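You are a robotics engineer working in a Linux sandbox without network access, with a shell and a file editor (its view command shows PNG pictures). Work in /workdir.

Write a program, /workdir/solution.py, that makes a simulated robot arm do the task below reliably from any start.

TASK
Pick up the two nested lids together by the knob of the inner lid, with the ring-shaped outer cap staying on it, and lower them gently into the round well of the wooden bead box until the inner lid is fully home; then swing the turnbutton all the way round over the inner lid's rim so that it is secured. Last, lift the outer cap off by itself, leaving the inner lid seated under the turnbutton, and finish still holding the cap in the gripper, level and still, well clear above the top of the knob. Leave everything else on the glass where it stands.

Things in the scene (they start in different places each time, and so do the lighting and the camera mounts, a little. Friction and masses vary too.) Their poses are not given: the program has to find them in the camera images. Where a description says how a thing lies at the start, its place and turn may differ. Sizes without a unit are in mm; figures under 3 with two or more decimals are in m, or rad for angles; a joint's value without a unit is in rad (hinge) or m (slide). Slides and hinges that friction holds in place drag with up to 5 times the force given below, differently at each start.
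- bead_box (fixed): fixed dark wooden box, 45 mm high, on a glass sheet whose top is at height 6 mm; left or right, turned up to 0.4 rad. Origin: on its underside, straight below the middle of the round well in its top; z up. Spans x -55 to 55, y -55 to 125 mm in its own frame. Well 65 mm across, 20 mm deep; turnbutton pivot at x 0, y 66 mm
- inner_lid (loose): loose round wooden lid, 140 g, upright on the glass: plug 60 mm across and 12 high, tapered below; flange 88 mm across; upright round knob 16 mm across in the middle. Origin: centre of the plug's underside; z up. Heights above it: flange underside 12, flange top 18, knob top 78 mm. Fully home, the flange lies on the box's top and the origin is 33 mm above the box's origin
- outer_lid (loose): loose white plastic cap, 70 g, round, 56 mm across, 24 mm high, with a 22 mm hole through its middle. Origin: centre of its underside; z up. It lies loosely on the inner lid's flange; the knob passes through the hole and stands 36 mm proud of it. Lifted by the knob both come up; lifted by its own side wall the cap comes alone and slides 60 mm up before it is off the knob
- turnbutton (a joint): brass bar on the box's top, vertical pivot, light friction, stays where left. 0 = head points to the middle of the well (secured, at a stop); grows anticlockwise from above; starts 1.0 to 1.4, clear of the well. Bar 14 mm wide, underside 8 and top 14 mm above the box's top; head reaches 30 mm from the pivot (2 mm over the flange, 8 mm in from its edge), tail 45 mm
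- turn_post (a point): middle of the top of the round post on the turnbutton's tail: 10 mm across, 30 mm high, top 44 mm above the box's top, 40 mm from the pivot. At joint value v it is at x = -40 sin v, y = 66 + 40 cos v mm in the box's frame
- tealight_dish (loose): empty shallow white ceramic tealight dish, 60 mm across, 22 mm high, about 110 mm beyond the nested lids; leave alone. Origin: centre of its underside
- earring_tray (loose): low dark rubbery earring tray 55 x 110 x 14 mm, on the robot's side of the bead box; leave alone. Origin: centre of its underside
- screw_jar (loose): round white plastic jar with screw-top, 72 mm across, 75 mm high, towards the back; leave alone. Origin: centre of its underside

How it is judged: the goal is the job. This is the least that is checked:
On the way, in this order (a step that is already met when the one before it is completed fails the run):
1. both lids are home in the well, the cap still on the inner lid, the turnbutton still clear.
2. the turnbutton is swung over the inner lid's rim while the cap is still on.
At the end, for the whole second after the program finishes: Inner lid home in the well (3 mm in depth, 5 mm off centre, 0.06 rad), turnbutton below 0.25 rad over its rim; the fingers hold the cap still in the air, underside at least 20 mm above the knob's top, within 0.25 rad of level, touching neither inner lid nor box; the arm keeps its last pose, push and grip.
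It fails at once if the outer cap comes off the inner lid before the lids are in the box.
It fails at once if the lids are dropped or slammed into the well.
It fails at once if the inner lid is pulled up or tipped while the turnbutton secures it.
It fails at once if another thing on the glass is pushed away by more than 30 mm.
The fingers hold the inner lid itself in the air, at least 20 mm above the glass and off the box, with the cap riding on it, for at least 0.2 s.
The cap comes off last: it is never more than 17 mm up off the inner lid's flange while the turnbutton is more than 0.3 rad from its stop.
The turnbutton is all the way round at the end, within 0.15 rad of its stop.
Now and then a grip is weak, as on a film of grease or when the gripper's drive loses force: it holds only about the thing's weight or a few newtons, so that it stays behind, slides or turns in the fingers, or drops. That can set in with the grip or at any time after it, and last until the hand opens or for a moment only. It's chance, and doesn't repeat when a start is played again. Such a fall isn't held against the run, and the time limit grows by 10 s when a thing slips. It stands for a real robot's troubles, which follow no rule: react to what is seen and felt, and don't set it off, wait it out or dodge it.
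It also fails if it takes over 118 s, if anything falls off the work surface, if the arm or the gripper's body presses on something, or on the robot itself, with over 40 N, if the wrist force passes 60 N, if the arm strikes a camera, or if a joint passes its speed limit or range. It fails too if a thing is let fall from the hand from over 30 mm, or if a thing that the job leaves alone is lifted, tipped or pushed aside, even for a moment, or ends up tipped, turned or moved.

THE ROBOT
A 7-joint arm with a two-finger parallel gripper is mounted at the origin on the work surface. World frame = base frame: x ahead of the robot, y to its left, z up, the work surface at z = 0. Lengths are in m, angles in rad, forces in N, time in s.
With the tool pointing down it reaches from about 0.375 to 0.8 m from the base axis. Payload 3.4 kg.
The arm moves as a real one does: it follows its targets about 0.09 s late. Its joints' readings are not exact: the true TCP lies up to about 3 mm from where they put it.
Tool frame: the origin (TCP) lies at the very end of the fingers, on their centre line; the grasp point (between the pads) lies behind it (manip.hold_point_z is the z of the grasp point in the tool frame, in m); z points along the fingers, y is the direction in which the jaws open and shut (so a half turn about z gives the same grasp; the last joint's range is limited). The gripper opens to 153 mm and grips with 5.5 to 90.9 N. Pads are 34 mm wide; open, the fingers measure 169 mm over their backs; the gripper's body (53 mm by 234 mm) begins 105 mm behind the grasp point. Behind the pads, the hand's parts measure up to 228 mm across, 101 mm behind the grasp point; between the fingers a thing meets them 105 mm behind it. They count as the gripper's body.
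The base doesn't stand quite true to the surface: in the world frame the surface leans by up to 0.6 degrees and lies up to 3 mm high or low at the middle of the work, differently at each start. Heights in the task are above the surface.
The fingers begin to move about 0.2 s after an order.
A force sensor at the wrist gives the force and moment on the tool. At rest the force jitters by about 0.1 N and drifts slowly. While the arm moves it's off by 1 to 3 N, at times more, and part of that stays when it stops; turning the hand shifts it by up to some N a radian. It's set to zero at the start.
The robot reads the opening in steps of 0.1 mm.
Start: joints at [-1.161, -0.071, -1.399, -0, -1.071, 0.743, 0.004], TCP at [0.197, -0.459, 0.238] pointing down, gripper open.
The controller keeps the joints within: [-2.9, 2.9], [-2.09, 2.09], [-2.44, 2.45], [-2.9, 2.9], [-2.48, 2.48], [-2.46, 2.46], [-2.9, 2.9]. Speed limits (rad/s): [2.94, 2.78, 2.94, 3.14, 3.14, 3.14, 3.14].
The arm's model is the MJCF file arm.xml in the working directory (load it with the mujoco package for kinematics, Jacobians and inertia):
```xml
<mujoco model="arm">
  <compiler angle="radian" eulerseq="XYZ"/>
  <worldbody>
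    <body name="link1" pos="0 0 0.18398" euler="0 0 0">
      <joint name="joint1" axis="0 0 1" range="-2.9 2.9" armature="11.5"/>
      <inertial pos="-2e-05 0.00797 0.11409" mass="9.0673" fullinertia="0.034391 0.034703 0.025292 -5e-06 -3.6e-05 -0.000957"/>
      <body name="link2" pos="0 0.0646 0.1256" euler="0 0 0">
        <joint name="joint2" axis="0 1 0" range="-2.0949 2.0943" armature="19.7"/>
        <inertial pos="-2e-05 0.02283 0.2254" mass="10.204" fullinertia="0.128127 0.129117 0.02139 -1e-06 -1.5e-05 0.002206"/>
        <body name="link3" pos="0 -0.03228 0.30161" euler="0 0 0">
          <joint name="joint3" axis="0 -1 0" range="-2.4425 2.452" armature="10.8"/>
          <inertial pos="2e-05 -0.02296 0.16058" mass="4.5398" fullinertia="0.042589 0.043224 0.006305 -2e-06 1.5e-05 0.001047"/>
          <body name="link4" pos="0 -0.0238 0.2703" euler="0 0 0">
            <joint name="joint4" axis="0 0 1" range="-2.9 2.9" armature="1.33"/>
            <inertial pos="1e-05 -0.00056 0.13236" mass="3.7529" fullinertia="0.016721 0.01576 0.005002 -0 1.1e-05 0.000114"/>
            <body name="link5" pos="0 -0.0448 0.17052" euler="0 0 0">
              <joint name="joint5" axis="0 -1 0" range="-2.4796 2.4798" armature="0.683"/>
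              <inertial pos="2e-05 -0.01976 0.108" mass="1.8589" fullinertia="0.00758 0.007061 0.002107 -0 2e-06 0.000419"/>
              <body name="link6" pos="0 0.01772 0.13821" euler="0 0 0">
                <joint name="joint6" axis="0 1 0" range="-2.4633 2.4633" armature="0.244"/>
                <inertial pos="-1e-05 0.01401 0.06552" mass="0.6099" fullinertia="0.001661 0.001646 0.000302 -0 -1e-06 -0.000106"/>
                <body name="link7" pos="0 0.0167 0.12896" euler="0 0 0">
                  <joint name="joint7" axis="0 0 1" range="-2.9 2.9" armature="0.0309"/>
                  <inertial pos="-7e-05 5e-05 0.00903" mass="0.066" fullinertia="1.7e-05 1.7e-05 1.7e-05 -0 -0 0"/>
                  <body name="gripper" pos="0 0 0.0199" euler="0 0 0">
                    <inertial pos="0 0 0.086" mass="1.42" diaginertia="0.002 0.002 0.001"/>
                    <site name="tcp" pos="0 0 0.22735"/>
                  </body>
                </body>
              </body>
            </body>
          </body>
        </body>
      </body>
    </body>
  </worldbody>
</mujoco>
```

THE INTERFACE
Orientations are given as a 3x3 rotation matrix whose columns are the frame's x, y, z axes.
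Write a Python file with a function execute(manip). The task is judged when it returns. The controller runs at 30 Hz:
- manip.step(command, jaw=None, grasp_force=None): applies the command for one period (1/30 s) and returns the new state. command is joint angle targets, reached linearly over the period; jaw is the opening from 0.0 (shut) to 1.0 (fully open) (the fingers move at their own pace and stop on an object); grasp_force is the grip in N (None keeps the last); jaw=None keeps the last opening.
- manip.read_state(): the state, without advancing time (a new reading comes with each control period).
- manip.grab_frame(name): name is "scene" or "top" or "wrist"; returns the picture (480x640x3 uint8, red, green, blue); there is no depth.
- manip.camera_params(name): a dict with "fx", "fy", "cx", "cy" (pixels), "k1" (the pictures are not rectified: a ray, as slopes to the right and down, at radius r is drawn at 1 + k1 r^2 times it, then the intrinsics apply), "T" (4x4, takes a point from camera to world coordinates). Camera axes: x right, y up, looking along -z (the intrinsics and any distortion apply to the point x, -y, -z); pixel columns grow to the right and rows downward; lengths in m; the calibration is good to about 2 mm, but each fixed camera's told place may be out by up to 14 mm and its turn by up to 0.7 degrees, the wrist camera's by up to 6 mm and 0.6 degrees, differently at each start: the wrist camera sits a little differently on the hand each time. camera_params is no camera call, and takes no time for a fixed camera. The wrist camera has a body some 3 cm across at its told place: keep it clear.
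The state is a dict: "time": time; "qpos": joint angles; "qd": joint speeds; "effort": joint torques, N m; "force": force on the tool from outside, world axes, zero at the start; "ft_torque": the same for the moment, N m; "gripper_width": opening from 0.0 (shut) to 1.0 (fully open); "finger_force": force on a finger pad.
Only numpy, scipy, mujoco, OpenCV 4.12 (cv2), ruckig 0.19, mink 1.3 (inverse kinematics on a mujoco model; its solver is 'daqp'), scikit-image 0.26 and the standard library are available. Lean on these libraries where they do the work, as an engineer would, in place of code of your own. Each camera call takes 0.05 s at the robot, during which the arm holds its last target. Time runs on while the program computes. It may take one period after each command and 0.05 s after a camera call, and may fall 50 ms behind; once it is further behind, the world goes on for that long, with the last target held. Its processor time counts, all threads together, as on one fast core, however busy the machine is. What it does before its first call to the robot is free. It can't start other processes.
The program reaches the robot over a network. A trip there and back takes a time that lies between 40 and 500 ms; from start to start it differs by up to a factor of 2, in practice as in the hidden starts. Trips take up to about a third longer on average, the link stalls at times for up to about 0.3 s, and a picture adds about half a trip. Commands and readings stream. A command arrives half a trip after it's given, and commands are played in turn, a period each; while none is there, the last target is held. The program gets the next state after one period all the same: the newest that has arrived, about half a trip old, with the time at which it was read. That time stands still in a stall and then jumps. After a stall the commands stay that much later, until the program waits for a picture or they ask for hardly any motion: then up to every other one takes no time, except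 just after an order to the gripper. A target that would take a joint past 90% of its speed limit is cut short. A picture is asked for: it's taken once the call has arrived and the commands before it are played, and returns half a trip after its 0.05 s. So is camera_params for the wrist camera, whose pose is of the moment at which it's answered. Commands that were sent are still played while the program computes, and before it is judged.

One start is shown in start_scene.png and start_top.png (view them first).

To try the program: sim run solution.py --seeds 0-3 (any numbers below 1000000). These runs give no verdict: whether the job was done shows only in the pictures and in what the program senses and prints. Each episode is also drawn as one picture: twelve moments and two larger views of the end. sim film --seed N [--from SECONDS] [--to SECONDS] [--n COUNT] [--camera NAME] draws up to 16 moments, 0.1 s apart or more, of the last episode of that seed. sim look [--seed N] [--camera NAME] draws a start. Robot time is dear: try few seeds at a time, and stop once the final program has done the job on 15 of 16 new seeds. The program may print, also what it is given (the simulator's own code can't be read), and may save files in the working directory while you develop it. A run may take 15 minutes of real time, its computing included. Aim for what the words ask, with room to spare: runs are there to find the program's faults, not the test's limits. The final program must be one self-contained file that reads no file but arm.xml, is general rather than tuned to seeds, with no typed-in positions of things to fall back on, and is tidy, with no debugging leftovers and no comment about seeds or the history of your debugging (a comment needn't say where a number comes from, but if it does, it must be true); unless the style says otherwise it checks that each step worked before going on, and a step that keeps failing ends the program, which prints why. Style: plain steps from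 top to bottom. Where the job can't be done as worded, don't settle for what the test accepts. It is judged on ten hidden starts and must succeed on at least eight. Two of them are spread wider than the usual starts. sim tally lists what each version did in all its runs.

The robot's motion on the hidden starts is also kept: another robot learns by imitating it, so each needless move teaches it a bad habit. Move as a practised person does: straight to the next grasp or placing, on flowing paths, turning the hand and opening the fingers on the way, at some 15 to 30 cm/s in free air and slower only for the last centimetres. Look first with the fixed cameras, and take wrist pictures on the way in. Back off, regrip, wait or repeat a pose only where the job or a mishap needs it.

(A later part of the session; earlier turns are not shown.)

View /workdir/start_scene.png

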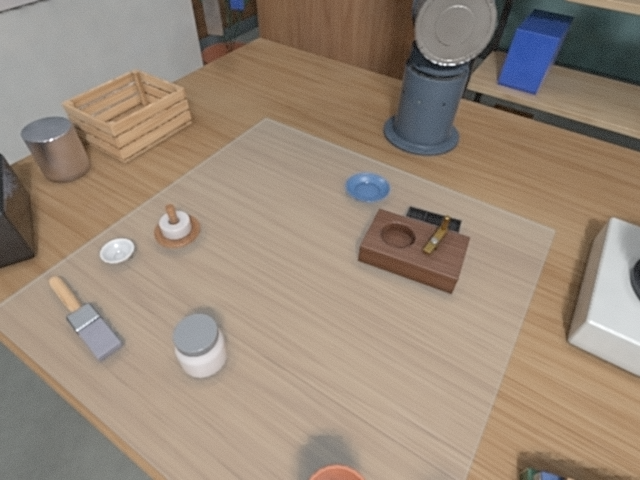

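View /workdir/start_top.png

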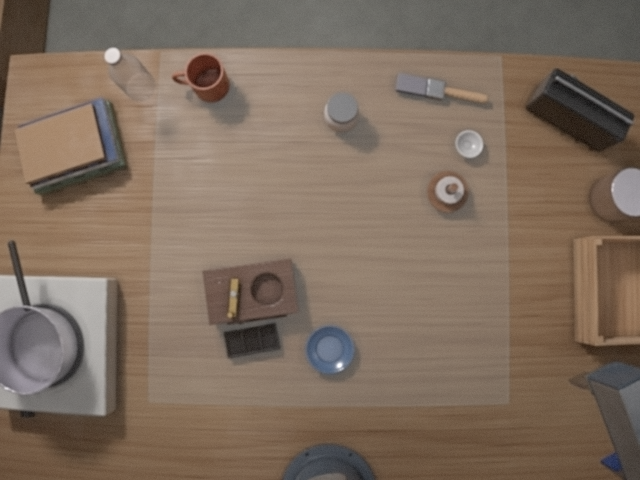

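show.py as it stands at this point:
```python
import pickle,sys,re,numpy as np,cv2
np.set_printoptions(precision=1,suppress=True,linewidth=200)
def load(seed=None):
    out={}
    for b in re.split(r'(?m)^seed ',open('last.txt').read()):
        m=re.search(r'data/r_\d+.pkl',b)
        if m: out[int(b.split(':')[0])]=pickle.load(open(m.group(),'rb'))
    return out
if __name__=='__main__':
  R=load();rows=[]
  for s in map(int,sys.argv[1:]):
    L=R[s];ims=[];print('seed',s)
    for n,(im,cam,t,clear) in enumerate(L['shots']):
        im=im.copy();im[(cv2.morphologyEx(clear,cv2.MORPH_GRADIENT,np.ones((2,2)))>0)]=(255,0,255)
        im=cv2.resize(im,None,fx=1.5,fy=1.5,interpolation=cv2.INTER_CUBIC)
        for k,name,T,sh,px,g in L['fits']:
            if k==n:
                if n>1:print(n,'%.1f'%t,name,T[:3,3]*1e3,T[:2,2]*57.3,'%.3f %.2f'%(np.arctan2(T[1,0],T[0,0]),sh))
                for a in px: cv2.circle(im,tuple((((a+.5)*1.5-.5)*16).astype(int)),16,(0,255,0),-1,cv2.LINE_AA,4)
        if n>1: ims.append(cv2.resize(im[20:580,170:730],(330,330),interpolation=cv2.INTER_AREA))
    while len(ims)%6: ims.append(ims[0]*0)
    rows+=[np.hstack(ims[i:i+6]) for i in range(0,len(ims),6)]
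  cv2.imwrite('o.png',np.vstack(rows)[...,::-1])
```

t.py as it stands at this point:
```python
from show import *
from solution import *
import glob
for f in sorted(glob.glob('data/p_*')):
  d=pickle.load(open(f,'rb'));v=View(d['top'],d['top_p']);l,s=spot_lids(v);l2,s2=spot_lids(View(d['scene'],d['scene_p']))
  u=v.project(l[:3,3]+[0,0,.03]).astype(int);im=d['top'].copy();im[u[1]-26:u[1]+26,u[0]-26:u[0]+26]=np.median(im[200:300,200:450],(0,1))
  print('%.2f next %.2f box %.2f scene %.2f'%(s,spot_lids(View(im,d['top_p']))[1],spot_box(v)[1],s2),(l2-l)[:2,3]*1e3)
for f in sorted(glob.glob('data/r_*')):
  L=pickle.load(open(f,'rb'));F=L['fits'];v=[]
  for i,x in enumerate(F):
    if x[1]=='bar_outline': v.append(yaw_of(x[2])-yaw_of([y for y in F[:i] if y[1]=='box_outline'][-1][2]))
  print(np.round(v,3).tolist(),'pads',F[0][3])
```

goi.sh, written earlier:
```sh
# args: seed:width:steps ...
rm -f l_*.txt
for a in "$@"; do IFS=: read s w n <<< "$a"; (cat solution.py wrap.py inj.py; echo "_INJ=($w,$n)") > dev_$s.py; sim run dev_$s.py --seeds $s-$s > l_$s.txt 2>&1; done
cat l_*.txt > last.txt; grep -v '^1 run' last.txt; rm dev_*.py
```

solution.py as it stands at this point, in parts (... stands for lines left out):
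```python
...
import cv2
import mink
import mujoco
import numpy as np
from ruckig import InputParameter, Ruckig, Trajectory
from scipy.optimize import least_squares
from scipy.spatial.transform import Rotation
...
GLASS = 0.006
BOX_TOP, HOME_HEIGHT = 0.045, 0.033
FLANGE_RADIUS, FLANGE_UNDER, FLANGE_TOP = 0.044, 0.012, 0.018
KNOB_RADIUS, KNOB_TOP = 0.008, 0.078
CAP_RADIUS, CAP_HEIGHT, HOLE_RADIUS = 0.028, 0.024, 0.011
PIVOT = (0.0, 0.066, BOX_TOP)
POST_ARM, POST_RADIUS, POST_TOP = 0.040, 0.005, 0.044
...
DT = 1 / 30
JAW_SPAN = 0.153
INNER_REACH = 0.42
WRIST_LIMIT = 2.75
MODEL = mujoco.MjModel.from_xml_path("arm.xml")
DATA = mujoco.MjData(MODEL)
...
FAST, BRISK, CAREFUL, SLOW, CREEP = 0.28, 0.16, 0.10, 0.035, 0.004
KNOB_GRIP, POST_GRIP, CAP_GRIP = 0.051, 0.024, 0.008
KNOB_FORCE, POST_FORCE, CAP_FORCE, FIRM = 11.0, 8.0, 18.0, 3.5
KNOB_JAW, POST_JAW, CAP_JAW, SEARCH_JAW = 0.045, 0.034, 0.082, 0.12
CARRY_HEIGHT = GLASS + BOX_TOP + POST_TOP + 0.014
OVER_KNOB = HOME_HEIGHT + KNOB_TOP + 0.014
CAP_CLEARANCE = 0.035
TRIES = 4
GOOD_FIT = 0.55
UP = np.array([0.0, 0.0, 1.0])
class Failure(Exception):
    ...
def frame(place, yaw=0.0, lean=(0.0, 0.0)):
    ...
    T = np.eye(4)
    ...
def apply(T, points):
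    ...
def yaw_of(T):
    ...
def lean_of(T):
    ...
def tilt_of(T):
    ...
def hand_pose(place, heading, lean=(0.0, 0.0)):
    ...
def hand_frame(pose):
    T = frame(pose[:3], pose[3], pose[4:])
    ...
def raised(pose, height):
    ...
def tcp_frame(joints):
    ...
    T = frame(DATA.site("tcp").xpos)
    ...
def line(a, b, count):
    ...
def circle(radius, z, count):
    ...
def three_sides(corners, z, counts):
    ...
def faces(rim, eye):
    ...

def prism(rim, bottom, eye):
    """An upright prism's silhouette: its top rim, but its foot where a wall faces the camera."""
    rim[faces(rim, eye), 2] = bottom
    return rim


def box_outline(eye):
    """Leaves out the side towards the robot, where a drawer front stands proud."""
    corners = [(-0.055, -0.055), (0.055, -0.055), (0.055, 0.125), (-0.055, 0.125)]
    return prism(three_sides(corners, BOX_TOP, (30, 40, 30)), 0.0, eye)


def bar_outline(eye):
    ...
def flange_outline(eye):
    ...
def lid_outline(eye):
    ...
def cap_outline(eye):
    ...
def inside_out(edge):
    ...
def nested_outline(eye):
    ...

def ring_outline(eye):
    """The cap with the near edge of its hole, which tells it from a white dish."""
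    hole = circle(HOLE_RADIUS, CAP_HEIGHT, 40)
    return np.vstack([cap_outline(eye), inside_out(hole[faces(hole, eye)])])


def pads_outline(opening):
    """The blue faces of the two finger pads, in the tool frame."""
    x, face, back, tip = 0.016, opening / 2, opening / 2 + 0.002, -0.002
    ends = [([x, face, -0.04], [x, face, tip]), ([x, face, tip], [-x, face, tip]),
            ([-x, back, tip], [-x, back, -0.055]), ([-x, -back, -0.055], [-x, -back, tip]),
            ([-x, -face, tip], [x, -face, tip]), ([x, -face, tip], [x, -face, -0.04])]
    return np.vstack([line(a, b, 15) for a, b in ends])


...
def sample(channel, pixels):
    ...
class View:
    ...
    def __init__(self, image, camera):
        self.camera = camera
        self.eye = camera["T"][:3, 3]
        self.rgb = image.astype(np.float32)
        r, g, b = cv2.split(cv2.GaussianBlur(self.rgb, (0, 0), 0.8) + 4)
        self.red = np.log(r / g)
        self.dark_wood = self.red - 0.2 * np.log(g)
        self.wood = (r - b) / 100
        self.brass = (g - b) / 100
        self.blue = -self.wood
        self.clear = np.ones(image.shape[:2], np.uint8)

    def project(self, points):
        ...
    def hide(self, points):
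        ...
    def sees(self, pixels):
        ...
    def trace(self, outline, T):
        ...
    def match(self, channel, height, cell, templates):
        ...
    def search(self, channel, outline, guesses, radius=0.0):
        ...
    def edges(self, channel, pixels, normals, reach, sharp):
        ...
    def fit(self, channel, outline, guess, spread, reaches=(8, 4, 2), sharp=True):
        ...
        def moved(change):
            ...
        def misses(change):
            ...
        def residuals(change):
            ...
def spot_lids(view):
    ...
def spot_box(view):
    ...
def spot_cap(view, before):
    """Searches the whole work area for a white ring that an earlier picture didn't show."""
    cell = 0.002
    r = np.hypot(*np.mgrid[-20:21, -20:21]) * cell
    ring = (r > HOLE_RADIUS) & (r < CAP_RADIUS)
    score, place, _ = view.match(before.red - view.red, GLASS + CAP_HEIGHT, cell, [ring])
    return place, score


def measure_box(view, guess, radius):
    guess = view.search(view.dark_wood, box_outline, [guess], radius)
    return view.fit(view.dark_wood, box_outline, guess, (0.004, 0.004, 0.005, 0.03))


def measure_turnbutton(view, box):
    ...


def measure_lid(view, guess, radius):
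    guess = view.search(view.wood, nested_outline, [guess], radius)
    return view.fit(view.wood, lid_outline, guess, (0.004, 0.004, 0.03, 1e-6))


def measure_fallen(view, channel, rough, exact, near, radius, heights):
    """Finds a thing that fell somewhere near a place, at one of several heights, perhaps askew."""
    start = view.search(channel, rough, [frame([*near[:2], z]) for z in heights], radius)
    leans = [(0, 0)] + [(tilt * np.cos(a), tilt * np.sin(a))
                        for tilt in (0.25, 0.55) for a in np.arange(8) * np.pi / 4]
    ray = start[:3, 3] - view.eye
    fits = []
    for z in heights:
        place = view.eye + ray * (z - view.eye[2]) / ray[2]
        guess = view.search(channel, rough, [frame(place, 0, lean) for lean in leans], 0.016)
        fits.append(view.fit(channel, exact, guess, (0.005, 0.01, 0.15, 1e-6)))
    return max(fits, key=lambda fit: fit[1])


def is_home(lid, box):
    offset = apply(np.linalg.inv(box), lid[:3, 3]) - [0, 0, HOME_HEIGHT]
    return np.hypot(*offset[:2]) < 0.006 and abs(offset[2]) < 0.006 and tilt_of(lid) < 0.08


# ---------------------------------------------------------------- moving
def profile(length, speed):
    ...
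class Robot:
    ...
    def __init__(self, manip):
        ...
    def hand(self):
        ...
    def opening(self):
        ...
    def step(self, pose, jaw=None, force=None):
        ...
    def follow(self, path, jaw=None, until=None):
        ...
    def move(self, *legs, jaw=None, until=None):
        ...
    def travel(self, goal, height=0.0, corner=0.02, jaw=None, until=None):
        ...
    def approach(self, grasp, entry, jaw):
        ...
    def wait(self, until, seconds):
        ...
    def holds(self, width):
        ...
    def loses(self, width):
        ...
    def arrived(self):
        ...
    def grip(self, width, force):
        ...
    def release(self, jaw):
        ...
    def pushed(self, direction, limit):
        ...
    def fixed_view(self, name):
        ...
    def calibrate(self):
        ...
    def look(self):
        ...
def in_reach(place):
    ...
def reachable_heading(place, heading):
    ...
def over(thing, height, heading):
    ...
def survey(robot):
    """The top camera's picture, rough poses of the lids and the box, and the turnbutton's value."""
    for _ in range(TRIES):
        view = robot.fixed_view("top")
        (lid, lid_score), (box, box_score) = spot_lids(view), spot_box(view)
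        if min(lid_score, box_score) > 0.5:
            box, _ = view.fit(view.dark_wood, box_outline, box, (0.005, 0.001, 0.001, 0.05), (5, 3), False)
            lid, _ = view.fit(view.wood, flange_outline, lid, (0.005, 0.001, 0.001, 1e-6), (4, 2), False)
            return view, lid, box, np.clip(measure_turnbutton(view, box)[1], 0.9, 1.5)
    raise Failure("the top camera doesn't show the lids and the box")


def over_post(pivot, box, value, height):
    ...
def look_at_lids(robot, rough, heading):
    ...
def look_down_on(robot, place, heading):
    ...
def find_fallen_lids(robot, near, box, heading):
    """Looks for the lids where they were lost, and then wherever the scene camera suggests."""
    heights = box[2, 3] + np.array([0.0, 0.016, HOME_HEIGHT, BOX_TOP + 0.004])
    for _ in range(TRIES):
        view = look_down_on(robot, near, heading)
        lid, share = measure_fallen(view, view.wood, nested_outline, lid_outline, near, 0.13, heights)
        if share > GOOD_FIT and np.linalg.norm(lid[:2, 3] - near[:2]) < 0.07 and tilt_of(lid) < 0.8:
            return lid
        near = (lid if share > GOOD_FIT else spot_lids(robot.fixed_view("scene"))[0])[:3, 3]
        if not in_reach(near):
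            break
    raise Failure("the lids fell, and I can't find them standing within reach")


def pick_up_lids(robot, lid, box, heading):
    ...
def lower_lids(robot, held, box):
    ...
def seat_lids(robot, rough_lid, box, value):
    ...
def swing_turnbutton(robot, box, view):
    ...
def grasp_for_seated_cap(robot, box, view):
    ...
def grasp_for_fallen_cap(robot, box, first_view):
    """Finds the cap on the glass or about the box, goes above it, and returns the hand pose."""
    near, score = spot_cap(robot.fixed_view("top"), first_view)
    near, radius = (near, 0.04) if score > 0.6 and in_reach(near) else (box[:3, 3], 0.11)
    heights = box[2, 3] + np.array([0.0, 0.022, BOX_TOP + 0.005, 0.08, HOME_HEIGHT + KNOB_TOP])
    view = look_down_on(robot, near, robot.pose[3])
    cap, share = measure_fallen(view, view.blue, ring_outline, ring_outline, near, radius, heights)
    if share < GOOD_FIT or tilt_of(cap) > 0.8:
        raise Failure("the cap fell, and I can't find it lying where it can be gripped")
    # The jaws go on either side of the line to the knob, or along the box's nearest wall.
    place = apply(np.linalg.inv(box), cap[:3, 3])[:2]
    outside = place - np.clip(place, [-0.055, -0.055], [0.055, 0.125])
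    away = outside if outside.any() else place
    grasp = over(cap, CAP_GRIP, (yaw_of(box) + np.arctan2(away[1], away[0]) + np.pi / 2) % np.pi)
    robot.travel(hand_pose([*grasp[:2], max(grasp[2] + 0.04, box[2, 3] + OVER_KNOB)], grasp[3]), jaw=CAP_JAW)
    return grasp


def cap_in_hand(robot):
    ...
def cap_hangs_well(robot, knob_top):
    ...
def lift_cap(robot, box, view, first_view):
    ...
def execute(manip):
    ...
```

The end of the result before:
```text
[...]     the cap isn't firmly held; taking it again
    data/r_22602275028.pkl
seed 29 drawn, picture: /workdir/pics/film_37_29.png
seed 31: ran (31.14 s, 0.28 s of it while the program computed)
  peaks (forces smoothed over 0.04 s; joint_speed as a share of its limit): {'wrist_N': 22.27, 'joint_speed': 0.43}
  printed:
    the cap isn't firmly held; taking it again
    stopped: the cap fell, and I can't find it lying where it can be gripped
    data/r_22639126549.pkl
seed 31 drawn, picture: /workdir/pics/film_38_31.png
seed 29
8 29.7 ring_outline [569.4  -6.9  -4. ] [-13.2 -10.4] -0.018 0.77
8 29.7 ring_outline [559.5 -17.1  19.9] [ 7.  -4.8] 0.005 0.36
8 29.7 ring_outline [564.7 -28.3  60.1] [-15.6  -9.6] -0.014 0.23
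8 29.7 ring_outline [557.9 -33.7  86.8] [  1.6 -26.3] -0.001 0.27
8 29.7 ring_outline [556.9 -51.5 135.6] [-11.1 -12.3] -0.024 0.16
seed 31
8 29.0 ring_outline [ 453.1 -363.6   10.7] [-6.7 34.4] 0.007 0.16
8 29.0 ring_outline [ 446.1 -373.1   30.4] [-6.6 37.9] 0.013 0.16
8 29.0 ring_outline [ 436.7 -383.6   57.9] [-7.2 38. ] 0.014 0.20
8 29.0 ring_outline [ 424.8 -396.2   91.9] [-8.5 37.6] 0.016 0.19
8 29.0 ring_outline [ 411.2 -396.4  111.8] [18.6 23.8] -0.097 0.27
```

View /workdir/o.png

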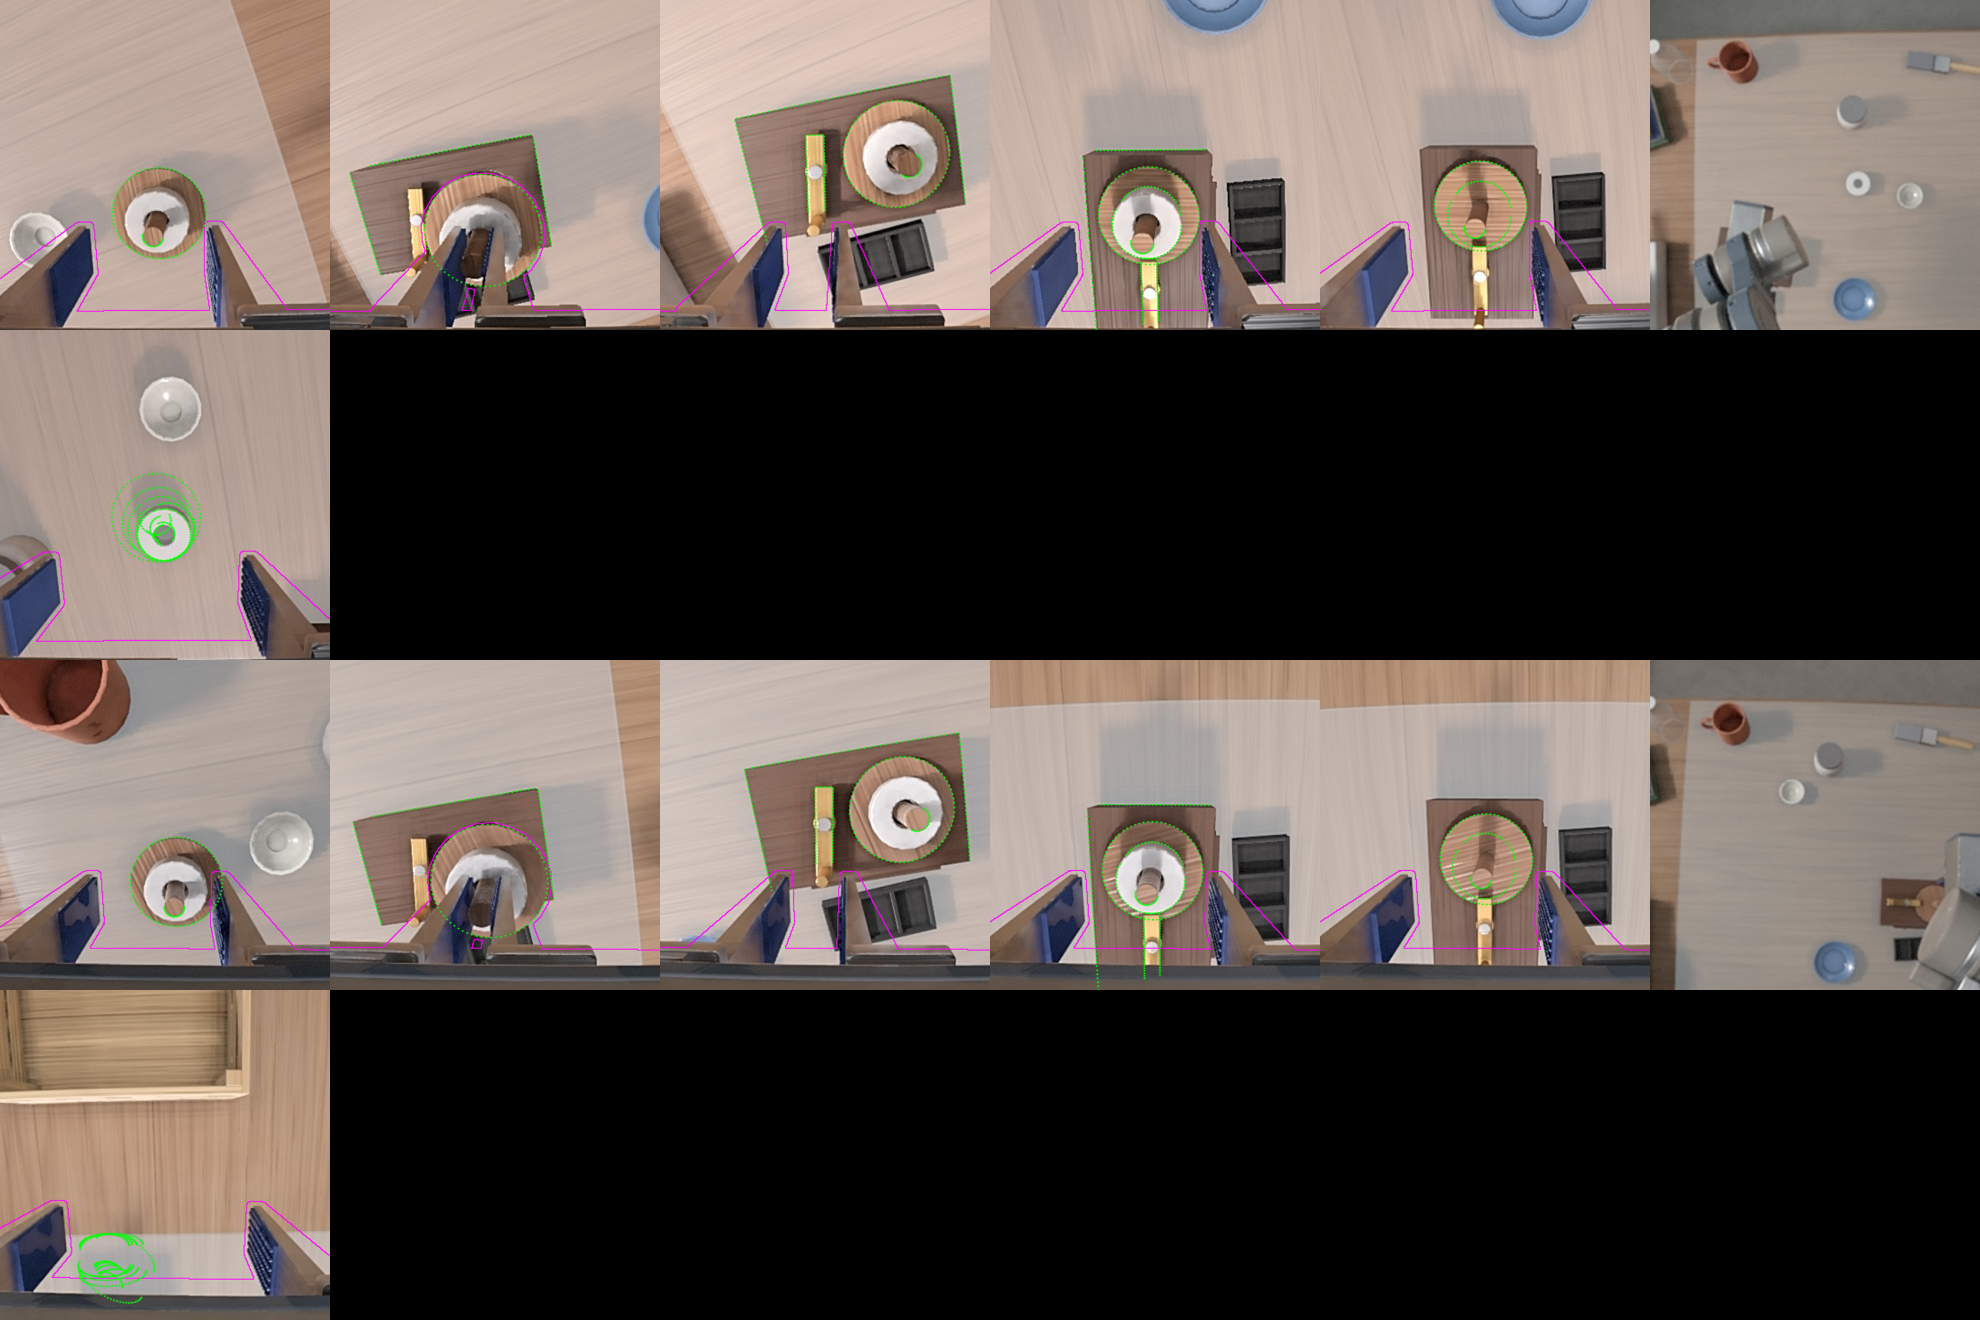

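```bash
cd /workdir; python - <<'E'
s=open('solution.py').read()
def rep(a,b):
    global s
    assert s.count(a)==1,a
    s=s.replace(a,b)
def between(a,b,new):
    global s
    i=s.index(a);j=s.index(b,i) if b else len(s)
    s=s[:i]+new+s[j:]
rep("        self.blue = -self.wood\n","        self.blue = -self.wood\n        self.white = b / 100\n")
rep('''"""The cap with the near edge of its hole, which tells it from a white dish."""''','''"""The cap with the near edge of its hole, which shows how it leans."""''')
rep("def pads_outline",'''def face_outline(eye):
    """The cap's bright top face; the hole tells it from a white dish."""
    return np.vstack([circle(CAP_RADIUS, CAP_HEIGHT, 40), inside_out(circle(HOLE_RADIUS, CAP_HEIGHT, 30))])


def pads_outline''')
between("def measure_fallen","def is_home",'''def measure_fallen_lid(view, near, box):
    """Finds the lids somewhere near a place, on the glass or the box, perhaps askew."""
    heights = box[2, 3] + np.array([0.0, 0.016, HOME_HEIGHT, BOX_TOP + 0.004])
    leans = [(0, 0)] + [(tilt * np.cos(a), tilt * np.sin(a))
                        for tilt in (0.25, 0.55) for a in np.arange(8) * np.pi / 4]
    start = view.search(view.wood, nested_outline, [frame([*near[:2], z]) for z in heights], 0.13)
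    ray = start[:3, 3] - view.eye
    fits = []
    for z in heights:
        place = view.eye + ray * (z - view.eye[2]) / ray[2]
        guess = view.search(view.wood, nested_outline, [frame(place, 0, lean) for lean in leans], 0.016)
        fits.append(view.fit(view.wood, lid_outline, guess, (0.005, 0.01, 0.15, 1e-6)))
    return max(fits, key=lambda fit: fit[1])


def measure_fallen_cap(view, near, box):
    """Finds the cap near a place, lying flat on the glass, the box or the knob."""
    heights = box[2, 3] + np.array([0.0, BOX_TOP, HOME_HEIGHT + KNOB_TOP])
    guess = view.search(view.white, face_outline, [frame([*near[:2], z]) for z in heights], 0.11)
    return view.fit(view.white, face_outline, guess, (0.004, 0.001, 0.002, 1e-6), (4, 2))


''')
rep('''    heights = box[2, 3] + np.array([0.0, 0.016, HOME_HEIGHT, BOX_TOP + 0.004])
    for _ in range(TRIES):
        view = look_down_on(robot, near, heading)
        lid, share = measure_fallen(view, view.wood, nested_outline, lid_outline, near, 0.13, heights)
''','''    for _ in range(TRIES):
        lid, share = measure_fallen_lid(look_down_on(robot, near, heading), near, box)
''')
between("    near, score = spot_cap(robot","    # The jaws go on",'''    spot, score = spot_cap(robot.fixed_view("top"), first_view)
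    places = [spot] if score > 0.6 and in_reach(spot) else []
    for near in [*places, box[:3, 3]]:
        cap, share = measure_fallen_cap(look_down_on(robot, near, robot.pose[3]), near, box)
        if share > 0.7:
            break
    else:
        raise Failure("the cap fell, and I can't find it lying flat within reach")
''')
rep("view.match(before.red - view.red,","view.match(view.white - before.white,")
open('solution.py','w').write(s)
E
cat > t.py <<'E'
from show import *
from solution import *
R=load()
for s in R:
  L=R[s];V=[View(x[0],x[1]) for x in L['shots']]
  p,sc=spot_cap(V[7],V[1]);print(p*1e3,sc)
  box=[f[2] for f in L['fits'] if f[1]=='box_outline'][-1]
  V[8].clear=L['shots'][8][3];V[6].clear=L['shots'][6][3]
  for v,near in((V[8],p),(V[8],p+[0,-.19,0]),(V[6],box[:3,3])):
    T,sh=measure_fallen_cap(v,near,box);print(' ',T[:3,3]*1e3,sh)
E
python t.py
```

```text
[566. -16.  30.] 0.93969613
  [564.  -13.2   3.8] 1.0
  [ 532.7 -131.3    4.5] 0.38571428571428573
  [393.5 172.5   4.7] 0.2
[ 352. -220.   30.] 0.7214021
  [ 364.8 -331.7    4.5] 0.029411764705882353
  [ 399.2 -438.5  115.6] 0.21428571428571427
  [ 434.5 -254.6  114.9] 0.15714285714285714
```

```bash
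cd /workdir; sed -i 's/if score > 0.6 and in_reach/if score > 0.8 and in_reach/' solution.py; bash goi.sh 29:.056:.007; python show.py 29 | tail -4; awk 'length>112' solution.py; sed -n '/^# -* moving/,$p' solution.py
```

```text
seed 29: ran (53.82 s, 0.27 s of it while the program computed)
  peaks (forces smoothed over 0.04 s; joint_speed as a share of its limit): {'wrist_N': 23.87, 'joint_speed': 0.49}
  printed:
    the cap isn't firmly held; taking it again
    the cap isn't firmly held; taking it again
    done: lid seated, turnbutton at its stop, cap held clear
    data/r_22705216121.pkl
seed 29 drawn, picture: /workdir/pics/film_39_29.png
11 41.8 cap_outline [394.2 189.3  56.8] [0.5 0.6] -0.186 0.02
13 45.1 face_outline [604.4 -22.5   3.7] [0. 0.] -0.000 1.00
14 50.9 ring_outline [604.1 -22.  151. ] [ 1.7 -0.9] 0.000 0.76
15 51.7 ring_outline [604.7 -22.  151.5] [ 1.4 -1. ] 0.000 0.79
# ---------------------------------------------------------------- moving

def profile(length, speed):
    """Distance covered by the end of each period in a jerk-limited move from rest to rest."""
    limits, motion = InputParameter(1), Trajectory(1)
    limits.target_position = [length]
    acceleration = min(0.8, 4.5 * speed)
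    limits.max_velocity, limits.max_acceleration, limits.max_jerk = [speed], [acceleration], [5 * acceleration]
    Ruckig(1).calculate(limits, motion)
    return np.array([motion.at_time(t)[0][0] for t in np.arange(DT, motion.duration + DT, DT)])


class Robot:
    """Hand-space motion, the gripper, and the wrist camera."""

    def __init__(self, manip):
        self.manip = manip
        self.state = manip.read_state()
        self.joints = mink.Configuration(MODEL, self.state["qpos"])
        self.reach_task = mink.FrameTask("tcp", "site", position_cost=1.0, orientation_cost=0.5)
        self.posture_task = mink.PostureTask(MODEL, cost=1e-3 * np.array([0, 1, 1, 1, 1, 1, 0]))
        self.posture_task.set_target(self.state["qpos"])
        hand = self.hand()
        self.pose = hand_pose(hand[:3, 3], np.arctan2(hand[1, 1], hand[0, 1]))
        self.camera = manip.camera_params("wrist")
        self.mount = np.linalg.inv(hand) @ self.camera["T"]

    def hand(self):
        return tcp_frame(self.state["qpos"])

    def opening(self):
        return self.state["gripper_width"] * JAW_SPAN

    def step(self, pose, jaw=None, force=None):
        self.pose = pose
        self.reach_task.set_target(mink.SE3.from_matrix(hand_frame(pose)))
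        for _ in range(2):
            tasks = [self.reach_task, self.posture_task]
            self.joints.integrate_inplace(mink.solve_ik(self.joints, tasks, 1.0, "daqp", damping=1e-4), 1.0)
        self.state = self.manip.step(self.joints.q, None if jaw is None else jaw / JAW_SPAN, force)

    def follow(self, path, jaw=None, until=None):
        """Plays a path. Once until() is true, brakes along it and returns False."""
        for i, pose in enumerate(path):
            speed = np.linalg.norm((pose - self.pose)[:3]) / DT
            self.step(pose, jaw if i == 0 else None)
            if until and until():
                for at in i + np.cumsum(np.linspace(1, 0, int(speed / 1.5 / DT) + 2)[1:-1]):
                    self.step(np.array([np.interp(at, np.arange(len(path)), axis) for axis in path.T]))
                return False
        return True

    def move(self, *legs, jaw=None, until=None):
        """Runs straight legs (goal, speed, blend); the next starts `blend` before a leg's end."""
        parts, begin, start = [], 0, self.pose
        for goal, speed, blend in legs:
            change = goal - start
            length = max(np.linalg.norm(change[:3]), 0.18 * np.linalg.norm(change[3:]), 1e-5)
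            covered = profile(length, speed)
            parts.append((begin, np.diff(covered, prepend=0)[:, None] * change / length))
            begin += np.searchsorted(covered, length - blend - 1e-9) + 1
            start = goal
        steps = np.zeros((max(first + len(part) for first, part in parts), 6))
        for first, part in parts:
            steps[first:first + len(part)] += part
        return self.follow(self.pose + np.cumsum(steps, axis=0), jaw, until)

    def travel(self, goal, height=0.0, corner=0.02, jaw=None, until=None):
        """Goes fast to goal: first up to height, and bowing out if the way is too near the base."""
        start, legs = self.pose, []
        if height > start[2]:
            start = raised(start, height - start[2])
            legs.append((start, FAST, corner))
        change = goal - start
        share = np.clip(-start[:2] @ change[:2] / max(change[:2] @ change[:2], 1e-9), 0, 1)
        via = start + share * change
        radius = np.hypot(*via[:2])
        if 0.15 < share < 0.85 and radius < INNER_REACH:
            via[:2] *= (INNER_REACH + 0.01) / radius
            legs.append((via, FAST, 0.075))
        return self.move(*legs, (goal, FAST, 0), jaw=jaw, until=until)

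    def approach(self, grasp, entry, jaw):
        """Lines up `entry` short of the grasp and slides in; false if the fingers bump into something."""
        lined_up = np.r_[apply(hand_frame(grasp), [0, 0, -entry]), grasp[3:]]
        return self.move((lined_up, BRISK, 0.018), (grasp, CAREFUL, 0), jaw=jaw, until=self.pushed(UP, 8.0))

    def wait(self, until, seconds):
        for _ in range(round(seconds / DT)):
            if until():
                return True
            self.step(self.pose)
        return False

    def holds(self, width):
        return abs(self.opening() - width) < 0.004

    def loses(self, width):
        """A test that turns true once the fingers no longer stand at a thing's width."""
        return lambda: not self.holds(width)

    def arrived(self):
        return np.linalg.norm(self.hand()[:3, 3] - self.pose[:3]) < 0.001

    def grip(self, width, force):
        """Shuts the fingers; true once they press firmly on something of the expected width.

        They are sent only a little past that width, so that if the cap slips out
        they can't snap shut on the knob and pull at the secured lid.
        """
        self.step(self.pose, max(width - 0.012, 0.0), force)
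        return self.wait(lambda: self.holds(width) and self.state["finger_force"] > FIRM, 2.0)

    def release(self, jaw):
        clear = min(self.opening() + 0.003, jaw - 0.002)
        self.step(self.pose, jaw)
        if not self.wait(lambda: self.opening() > clear, 3.0):
            raise Failure("the fingers don't open")

    def pushed(self, direction, limit):
        """A test that turns true once the force along direction has grown by limit."""
        rest = self.state["force"]
        return lambda: (self.state["force"] - rest) @ direction > limit

    def fixed_view(self, name):
        return View(self.manip.grab_frame(name), self.manip.camera_params(name))

    def calibrate(self):
        """Corrects the wrist camera's told mount from where it sees the open finger pads."""
        hand, pads = self.hand(), pads_outline(self.opening())
        view = View(self.manip.grab_frame("wrist"), self.camera)
        seen, share = view.fit(view.blue, lambda eye: pads, hand, (0.004, 0.004, 0.003, 0.003),
                               (20, 10, 5, 3, 3), sharp=False)
        if share < 0.6:
            raise Failure("the wrist camera doesn't show the finger pads")
        self.mount = np.linalg.inv(seen) @ hand @ self.mount

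    def look(self):
        """A wrist picture, with what the fingers and the gripper's body cover marked."""
        for _ in range(3):
            self.step(self.pose)
        image = self.manip.grab_frame("wrist")
        self.state = self.manip.read_state()
        hand = self.hand()
        view = View(image, dict(self.camera, T=hand @ self.mount))
        section = [(0.0, 0.0), (0.008, 0.0), (0.0, -0.1), (0.02, -0.1)]
        for side in (1, -1):
            view.hide(apply(hand, [(x, side * (self.opening() / 2 + y), z)
                                   for x in (-0.017, 0.017) for y, z in section]))
        view.hide(apply(hand, [(x, y, -0.122) for x in (-0.027, 0.06) for y in (-0.11, -0.02, 0.07)]))
        return view


def in_reach(place):
    return 0.33 < np.hypot(*place[:2]) < 0.8


def reachable_heading(place, heading):
    """The nearest heading that keeps the last joint inside its range at this place."""
    neutral = np.arctan2(place[1], place[0]) + np.pi / 2
    return np.clip(heading, neutral - WRIST_LIMIT, neutral + WRIST_LIMIT)


def over(thing, height, heading):
    """The hand pose on a thing's own axis, at a height in its frame."""
    place = apply(thing, [0, 0, height])
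    lean = lean_of(thing) if tilt_of(thing) > 0.08 else (0.0, 0.0)
    return hand_pose(place, reachable_heading(place, heading), lean)


# ---------------------------------------------------------------- the steps

def survey(robot):
    """The top camera's picture, rough poses of the lids and the box, and the turnbutton's value."""
    for _ in range(TRIES):
        view = robot.fixed_view("top")
        (lid, lid_score), (box, box_score) = spot_lids(view), spot_box(view)
        if min(lid_score, box_score) > 0.5:
            box, _ = view.fit(view.dark_wood, box_outline, box, (0.005, 0.001, 0.001, 0.05), (5, 3), False)
            lid, _ = view.fit(view.wood, flange_outline, lid, (0.005, 0.001, 0.001, 1e-6), (4, 2), False)
            return view, lid, box, np.clip(measure_turnbutton(view, box)[1], 0.9, 1.5)
    raise Failure("the top camera doesn't show the lids and the box")


def over_post(pivot, box, value, height):
    """The hand pose at the post for a joint value, with the jaws across the bar."""
    heading = yaw_of(box) + value
    return over(frame(pivot, heading) @ frame([0, POST_ARM, 0]), height, heading)


def look_at_lids(robot, rough, heading):
    """Goes above the lids and measures them."""
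    robot.travel(over(rough, KNOB_TOP + 0.04, heading), jaw=0.075)
    for radius in (0.036, 0.07):
        lid, share = measure_lid(robot.look(), rough, radius)
        if share > GOOD_FIT:
            return lid
    raise Failure("the wrist camera doesn't show the lids")


def look_down_on(robot, place, heading):
    """A wrist picture from high above a place, with the fingers opened out of the way."""
    hover = hand_pose([*place[:2], CARRY_HEIGHT + KNOB_GRIP], reachable_heading(place, heading))
    robot.travel(hover, hover[2], jaw=SEARCH_JAW)
    robot.wait(lambda: robot.holds(SEARCH_JAW), 1.5)
    return robot.look()


def find_fallen_lids(robot, near, box, heading):
    """Looks for the lids where they were lost, and then wherever the scene camera suggests."""
    for _ in range(TRIES):
        lid, share = measure_fallen_lid(look_down_on(robot, near, heading), near, box)
        if share > GOOD_FIT and np.linalg.norm(lid[:2, 3] - near[:2]) < 0.07 and tilt_of(lid) < 0.8:
            return lid
        near = (lid if share > GOOD_FIT else spot_lids(robot.fixed_view("scene"))[0])[:3, 3]
        if not in_reach(near):
            break
    raise Failure("the lids fell, and I can't find them standing within reach")


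def pick_up_lids(robot, lid, box, heading):
    """Takes the knob and carries the lids above the well. Returns their pose in the hand, or None."""
    grasp = over(lid, KNOB_GRIP, heading)
    if not (robot.approach(grasp, 0.034, KNOB_JAW) and robot.grip(2 * KNOB_RADIUS, KNOB_FORCE)):
        return None
    hover = hand_pose([*box[:2, 3], CARRY_HEIGHT + KNOB_GRIP], heading)
    corner = min(0.06, (hover[2] - grasp[2]) / 2)
    carried = robot.travel(hover, hover[2], corner, until=robot.loses(2 * KNOB_RADIUS))
    return np.linalg.inv(hand_frame(grasp)) @ lid if carried else None


def lower_lids(robot, held, box):
    """Sets the lids down in the well, aiming by one picture of both.

    Returns the box's pose, or None if the lids have left the fingers.
    """
    hover, lost = robot.pose, robot.loses(2 * KNOB_RADIUS)
    for _ in range(TRIES):
        view = robot.look()
        hand = robot.hand()
        if lost():
            return None
        slid = [hand @ frame(slip * UP) @ held for slip in np.arange(0, 0.028, 0.004)]
        lid = view.search(view.wood, flange_outline, slid, 0.002)
        lid, share = view.fit(view.wood, flange_outline, lid, (0.002, 0.004, 0.015, 1e-6), (6, 3, 2))
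        view.hide(apply(lid, circle(FLANGE_RADIUS, FLANGE_TOP, 24)[:, :3]))
        seen, box_share = measure_box(view, box, 0.03)
        if share < 0.25 or box_share < GOOD_FIT:
            continue
        box = seen
        home = hand_pose(hand[:3, 3] + apply(box, HOME_HEIGHT * UP) - lid[:3, 3], hover[3])
        bumped, touched = robot.pushed(UP, 8.0), robot.pushed(UP, 3.5)
        if robot.move((raised(home, 0.018), BRISK, 0.014), (raised(home, -0.001), SLOW, 0),
                      until=lambda: bumped() or lost()):
            robot.wait(lambda: touched() or robot.arrived(), 1.0)
            if not touched():
                robot.move((raised(home, -0.005), CREEP, 0), until=touched)
        if lost():
            return None
        if robot.hand()[2, 3] < home[2] + 0.007:
            return box
        print("the lids met something above their seat; lifting them to look again")
        hover = hand_pose([*home[:2], hover[2]], hover[3])
        robot.move((hover, CAREFUL, 0))
    raise Failure("can't see the way into the well, or it is blocked")


def seat_lids(robot, rough_lid, box, value):
    """Puts the lids home. Ends above the post; returns the box's pose and the picture from there."""
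    heading = yaw_of(box) + value
    lid = look_at_lids(robot, rough_lid, heading)
    # The top camera is out by much the same at the box as at the lids.
    box = frame([*(lid - rough_lid)[:2, 3], 0]) @ box
    for _ in range(TRIES):
        seated_in = box
        if not is_home(lid, box):
            held = pick_up_lids(robot, lid, box, heading)
            seated_in = None if held is None else lower_lids(robot, held, box)
            robot.release(POST_JAW)
        near = robot.hand()[:3, 3]
        if seated_in is not None:
            hover = over_post(apply(seated_in, PIVOT), seated_in, value, OVER_KNOB - BOX_TOP)
            robot.travel(hover, hover[2], jaw=POST_JAW)
            view = robot.look()
            box, box_share = measure_box(view, seated_in, 0.012)
            lid, share = measure_lid(view, box @ frame(HOME_HEIGHT * UP), 0.004)
            if min(share, box_share) > GOOD_FIT and is_home(lid, box):
                return box, view
        print("the lids aren't home; looking for them to take them again")
        lid = find_fallen_lids(robot, near, box, heading)
    raise Failure("the lids keep slipping or missing the well")


def swing_turnbutton(robot, box, view):
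    """Turns the bar to its stop by the post. Ends above the cap; returns as seat_lids does."""
    for _ in range(TRIES):
        pivot, value, share = measure_turnbutton(view, box)
        if share < 0.4:
            raise Failure("the wrist camera doesn't show the turnbutton")
        grasp = over_post(pivot, box, value, POST_GRIP)
        turned = robot.approach(grasp, 0.026, POST_JAW) and robot.grip(2 * POST_RADIUS, POST_FORCE)
        if turned:
            # The arc ends a little past the stop, to take up the play in the arm.
            values = value - profile(POST_ARM * (value + 0.07), 0.05) / POST_ARM
            turned = robot.follow(np.array([over_post(pivot, box, v, POST_GRIP) for v in values]),
                                  until=robot.pushed(-box[:3, 0], 20.0))
        robot.release(POST_JAW)
        hover = over(box, OVER_KNOB, yaw_of(box))
        robot.travel(hover, hover[2], 0.04 if turned else 0.01, jaw=CAP_JAW)
        view = robot.look()
        seen, box_share = view.fit(view.dark_wood, box_outline, box, (0.004, 0.0005, 0.001, 0.01))
        box = seen if box_share > GOOD_FIT else box
        pivot, value, share = measure_turnbutton(view, box)
        if share > 0.4 and value < 0.08:
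            return box, view
        print("the turnbutton isn't at its stop; turning it again")
        robot.travel(over_post(pivot, box, value, OVER_KNOB - BOX_TOP), jaw=POST_JAW)
        view = robot.look()
        box, _ = measure_box(view, box, 0.008)
    raise Failure("the turnbutton won't go all the way round")


def grasp_for_seated_cap(robot, box, view):
    """The hand pose for taking the cap off the lid, or None if the picture doesn't show it there."""
    lid, share = measure_lid(view, box @ frame(HOME_HEIGHT * UP), 0.006)
    cap, cap_share = view.fit(view.blue, cap_outline, lid @ frame(FLANGE_TOP * UP),
                              (0.003, 0.002, 0.01, 1e-6), (6, 3, 2))
    if min(share, cap_share) < GOOD_FIT or abs(cap[2, 3] - lid[2, 3] - FLANGE_TOP) > 0.008:
        return None
    # Gripping on the lid's axis centres the cap on the knob, so that it slides off freely.
    seat = frame([*lid[:2, 3], box[2, 3] + HOME_HEIGHT + FLANGE_TOP])
    return over(seat, CAP_GRIP, robot.pose[3])


def grasp_for_fallen_cap(robot, box, first_view):
    """Finds the cap on the glass or about the box, goes above it, and returns the hand pose."""
    spot, score = spot_cap(robot.fixed_view("top"), first_view)
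    places = [spot] if score > 0.8 and in_reach(spot) else []
    for near in [*places, box[:3, 3]]:
        cap, share = measure_fallen_cap(look_down_on(robot, near, robot.pose[3]), near, box)
        if share > 0.7:
            break
    else:
        raise Failure("the cap fell, and I can't find it lying flat within reach")
    # The jaws go on either side of the line to the knob, or along the box's nearest wall.
    place = apply(np.linalg.inv(box), cap[:3, 3])[:2]
    outside = place - np.clip(place, [-0.055, -0.055], [0.055, 0.125])
    away = outside if outside.any() else place
    grasp = over(cap, CAP_GRIP, (yaw_of(box) + np.arctan2(away[1], away[0]) + np.pi / 2) % np.pi)
    robot.travel(hand_pose([*grasp[:2], max(grasp[2] + 0.04, box[2, 3] + OVER_KNOB)], grasp[3]), jaw=CAP_JAW)
    return grasp


def cap_in_hand(robot):
    """The cap's pose in the tool frame from a wrist picture, or None if it isn't firmly held."""
    view = robot.look()
    hand = robot.hand()
    if not robot.holds(2 * CAP_RADIUS) or robot.state["finger_force"] < FIRM:
        return None
    slid = [frame(hand[:3, 3] - (CAP_GRIP + slip) * UP) for slip in np.arange(0, 0.016, 0.004)]
    cap = view.search(view.blue, cap_outline, slid, 0.004)
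    cap, share = view.fit(view.blue, ring_outline, cap, (0.003, 0.004, 0.05, 1e-6), (6, 3, 2))
    return np.linalg.inv(hand) @ cap if share > 0.4 else None


def cap_hangs_well(robot, knob_top):
    """Whether two pictures in a row show the cap still, level and clear of the knob."""
    first = cap_in_hand(robot)
    second = None if first is None else cap_in_hand(robot)
    if second is None:
        return False
    cap = robot.hand() @ second
    still = np.linalg.norm((second - first)[:3, 3]) < 0.0015
    return still and tilt_of(cap) < 0.18 and cap[2, 3] > knob_top + 0.024


def lift_cap(robot, box, view, first_view):
    """Lifts the cap off by its wall, and stays there holding it."""
    knob_top = box[2, 3] + HOME_HEIGHT + KNOB_TOP
    lost = robot.loses(2 * CAP_RADIUS)
    for _ in range(TRIES):
        grasp = grasp_for_seated_cap(robot, box, view)
        if grasp is None:
            grasp = grasp_for_fallen_cap(robot, box, first_view)
        if robot.approach(grasp, 0.026, CAP_JAW) and robot.grip(2 * CAP_RADIUS, CAP_FORCE):
            top = hand_pose([*grasp[:2], knob_top + CAP_CLEARANCE + CAP_GRIP], grasp[3])
            if robot.move((top, BRISK, 0), until=lost) and cap_hangs_well(robot, knob_top):
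                return
            if not lost():
                # Put it back, but stop where the fingertips would miss it if it dropped out first.
                bumped = robot.pushed(UP, 6.0)
                robot.move((raised(grasp, CAP_HEIGHT - CAP_GRIP + 0.003), CAREFUL, 0),
                           until=lambda: bumped() or lost())
        print("the cap isn't firmly held; taking it again")
        robot.release(CAP_JAW)
        hover = over(box, OVER_KNOB, yaw_of(box))
        hover[2] = max(hover[2], robot.pose[2])
        robot.travel(hover, hover[2], 0.01)
        view = robot.look()
    raise Failure("the cap keeps slipping")


def execute(manip):
    try:
        robot = Robot(manip)
        robot.calibrate()
        first_view, lid, box, value = survey(robot)
        box, view = seat_lids(robot, lid, box, value)
        box, view = swing_turnbutton(robot, box, view)
        lift_cap(robot, box, view, first_view)
        print("done: lid seated, turnbutton at its stop, cap held clear")
    except Failure as reason:
        print("stopped:", reason)
```

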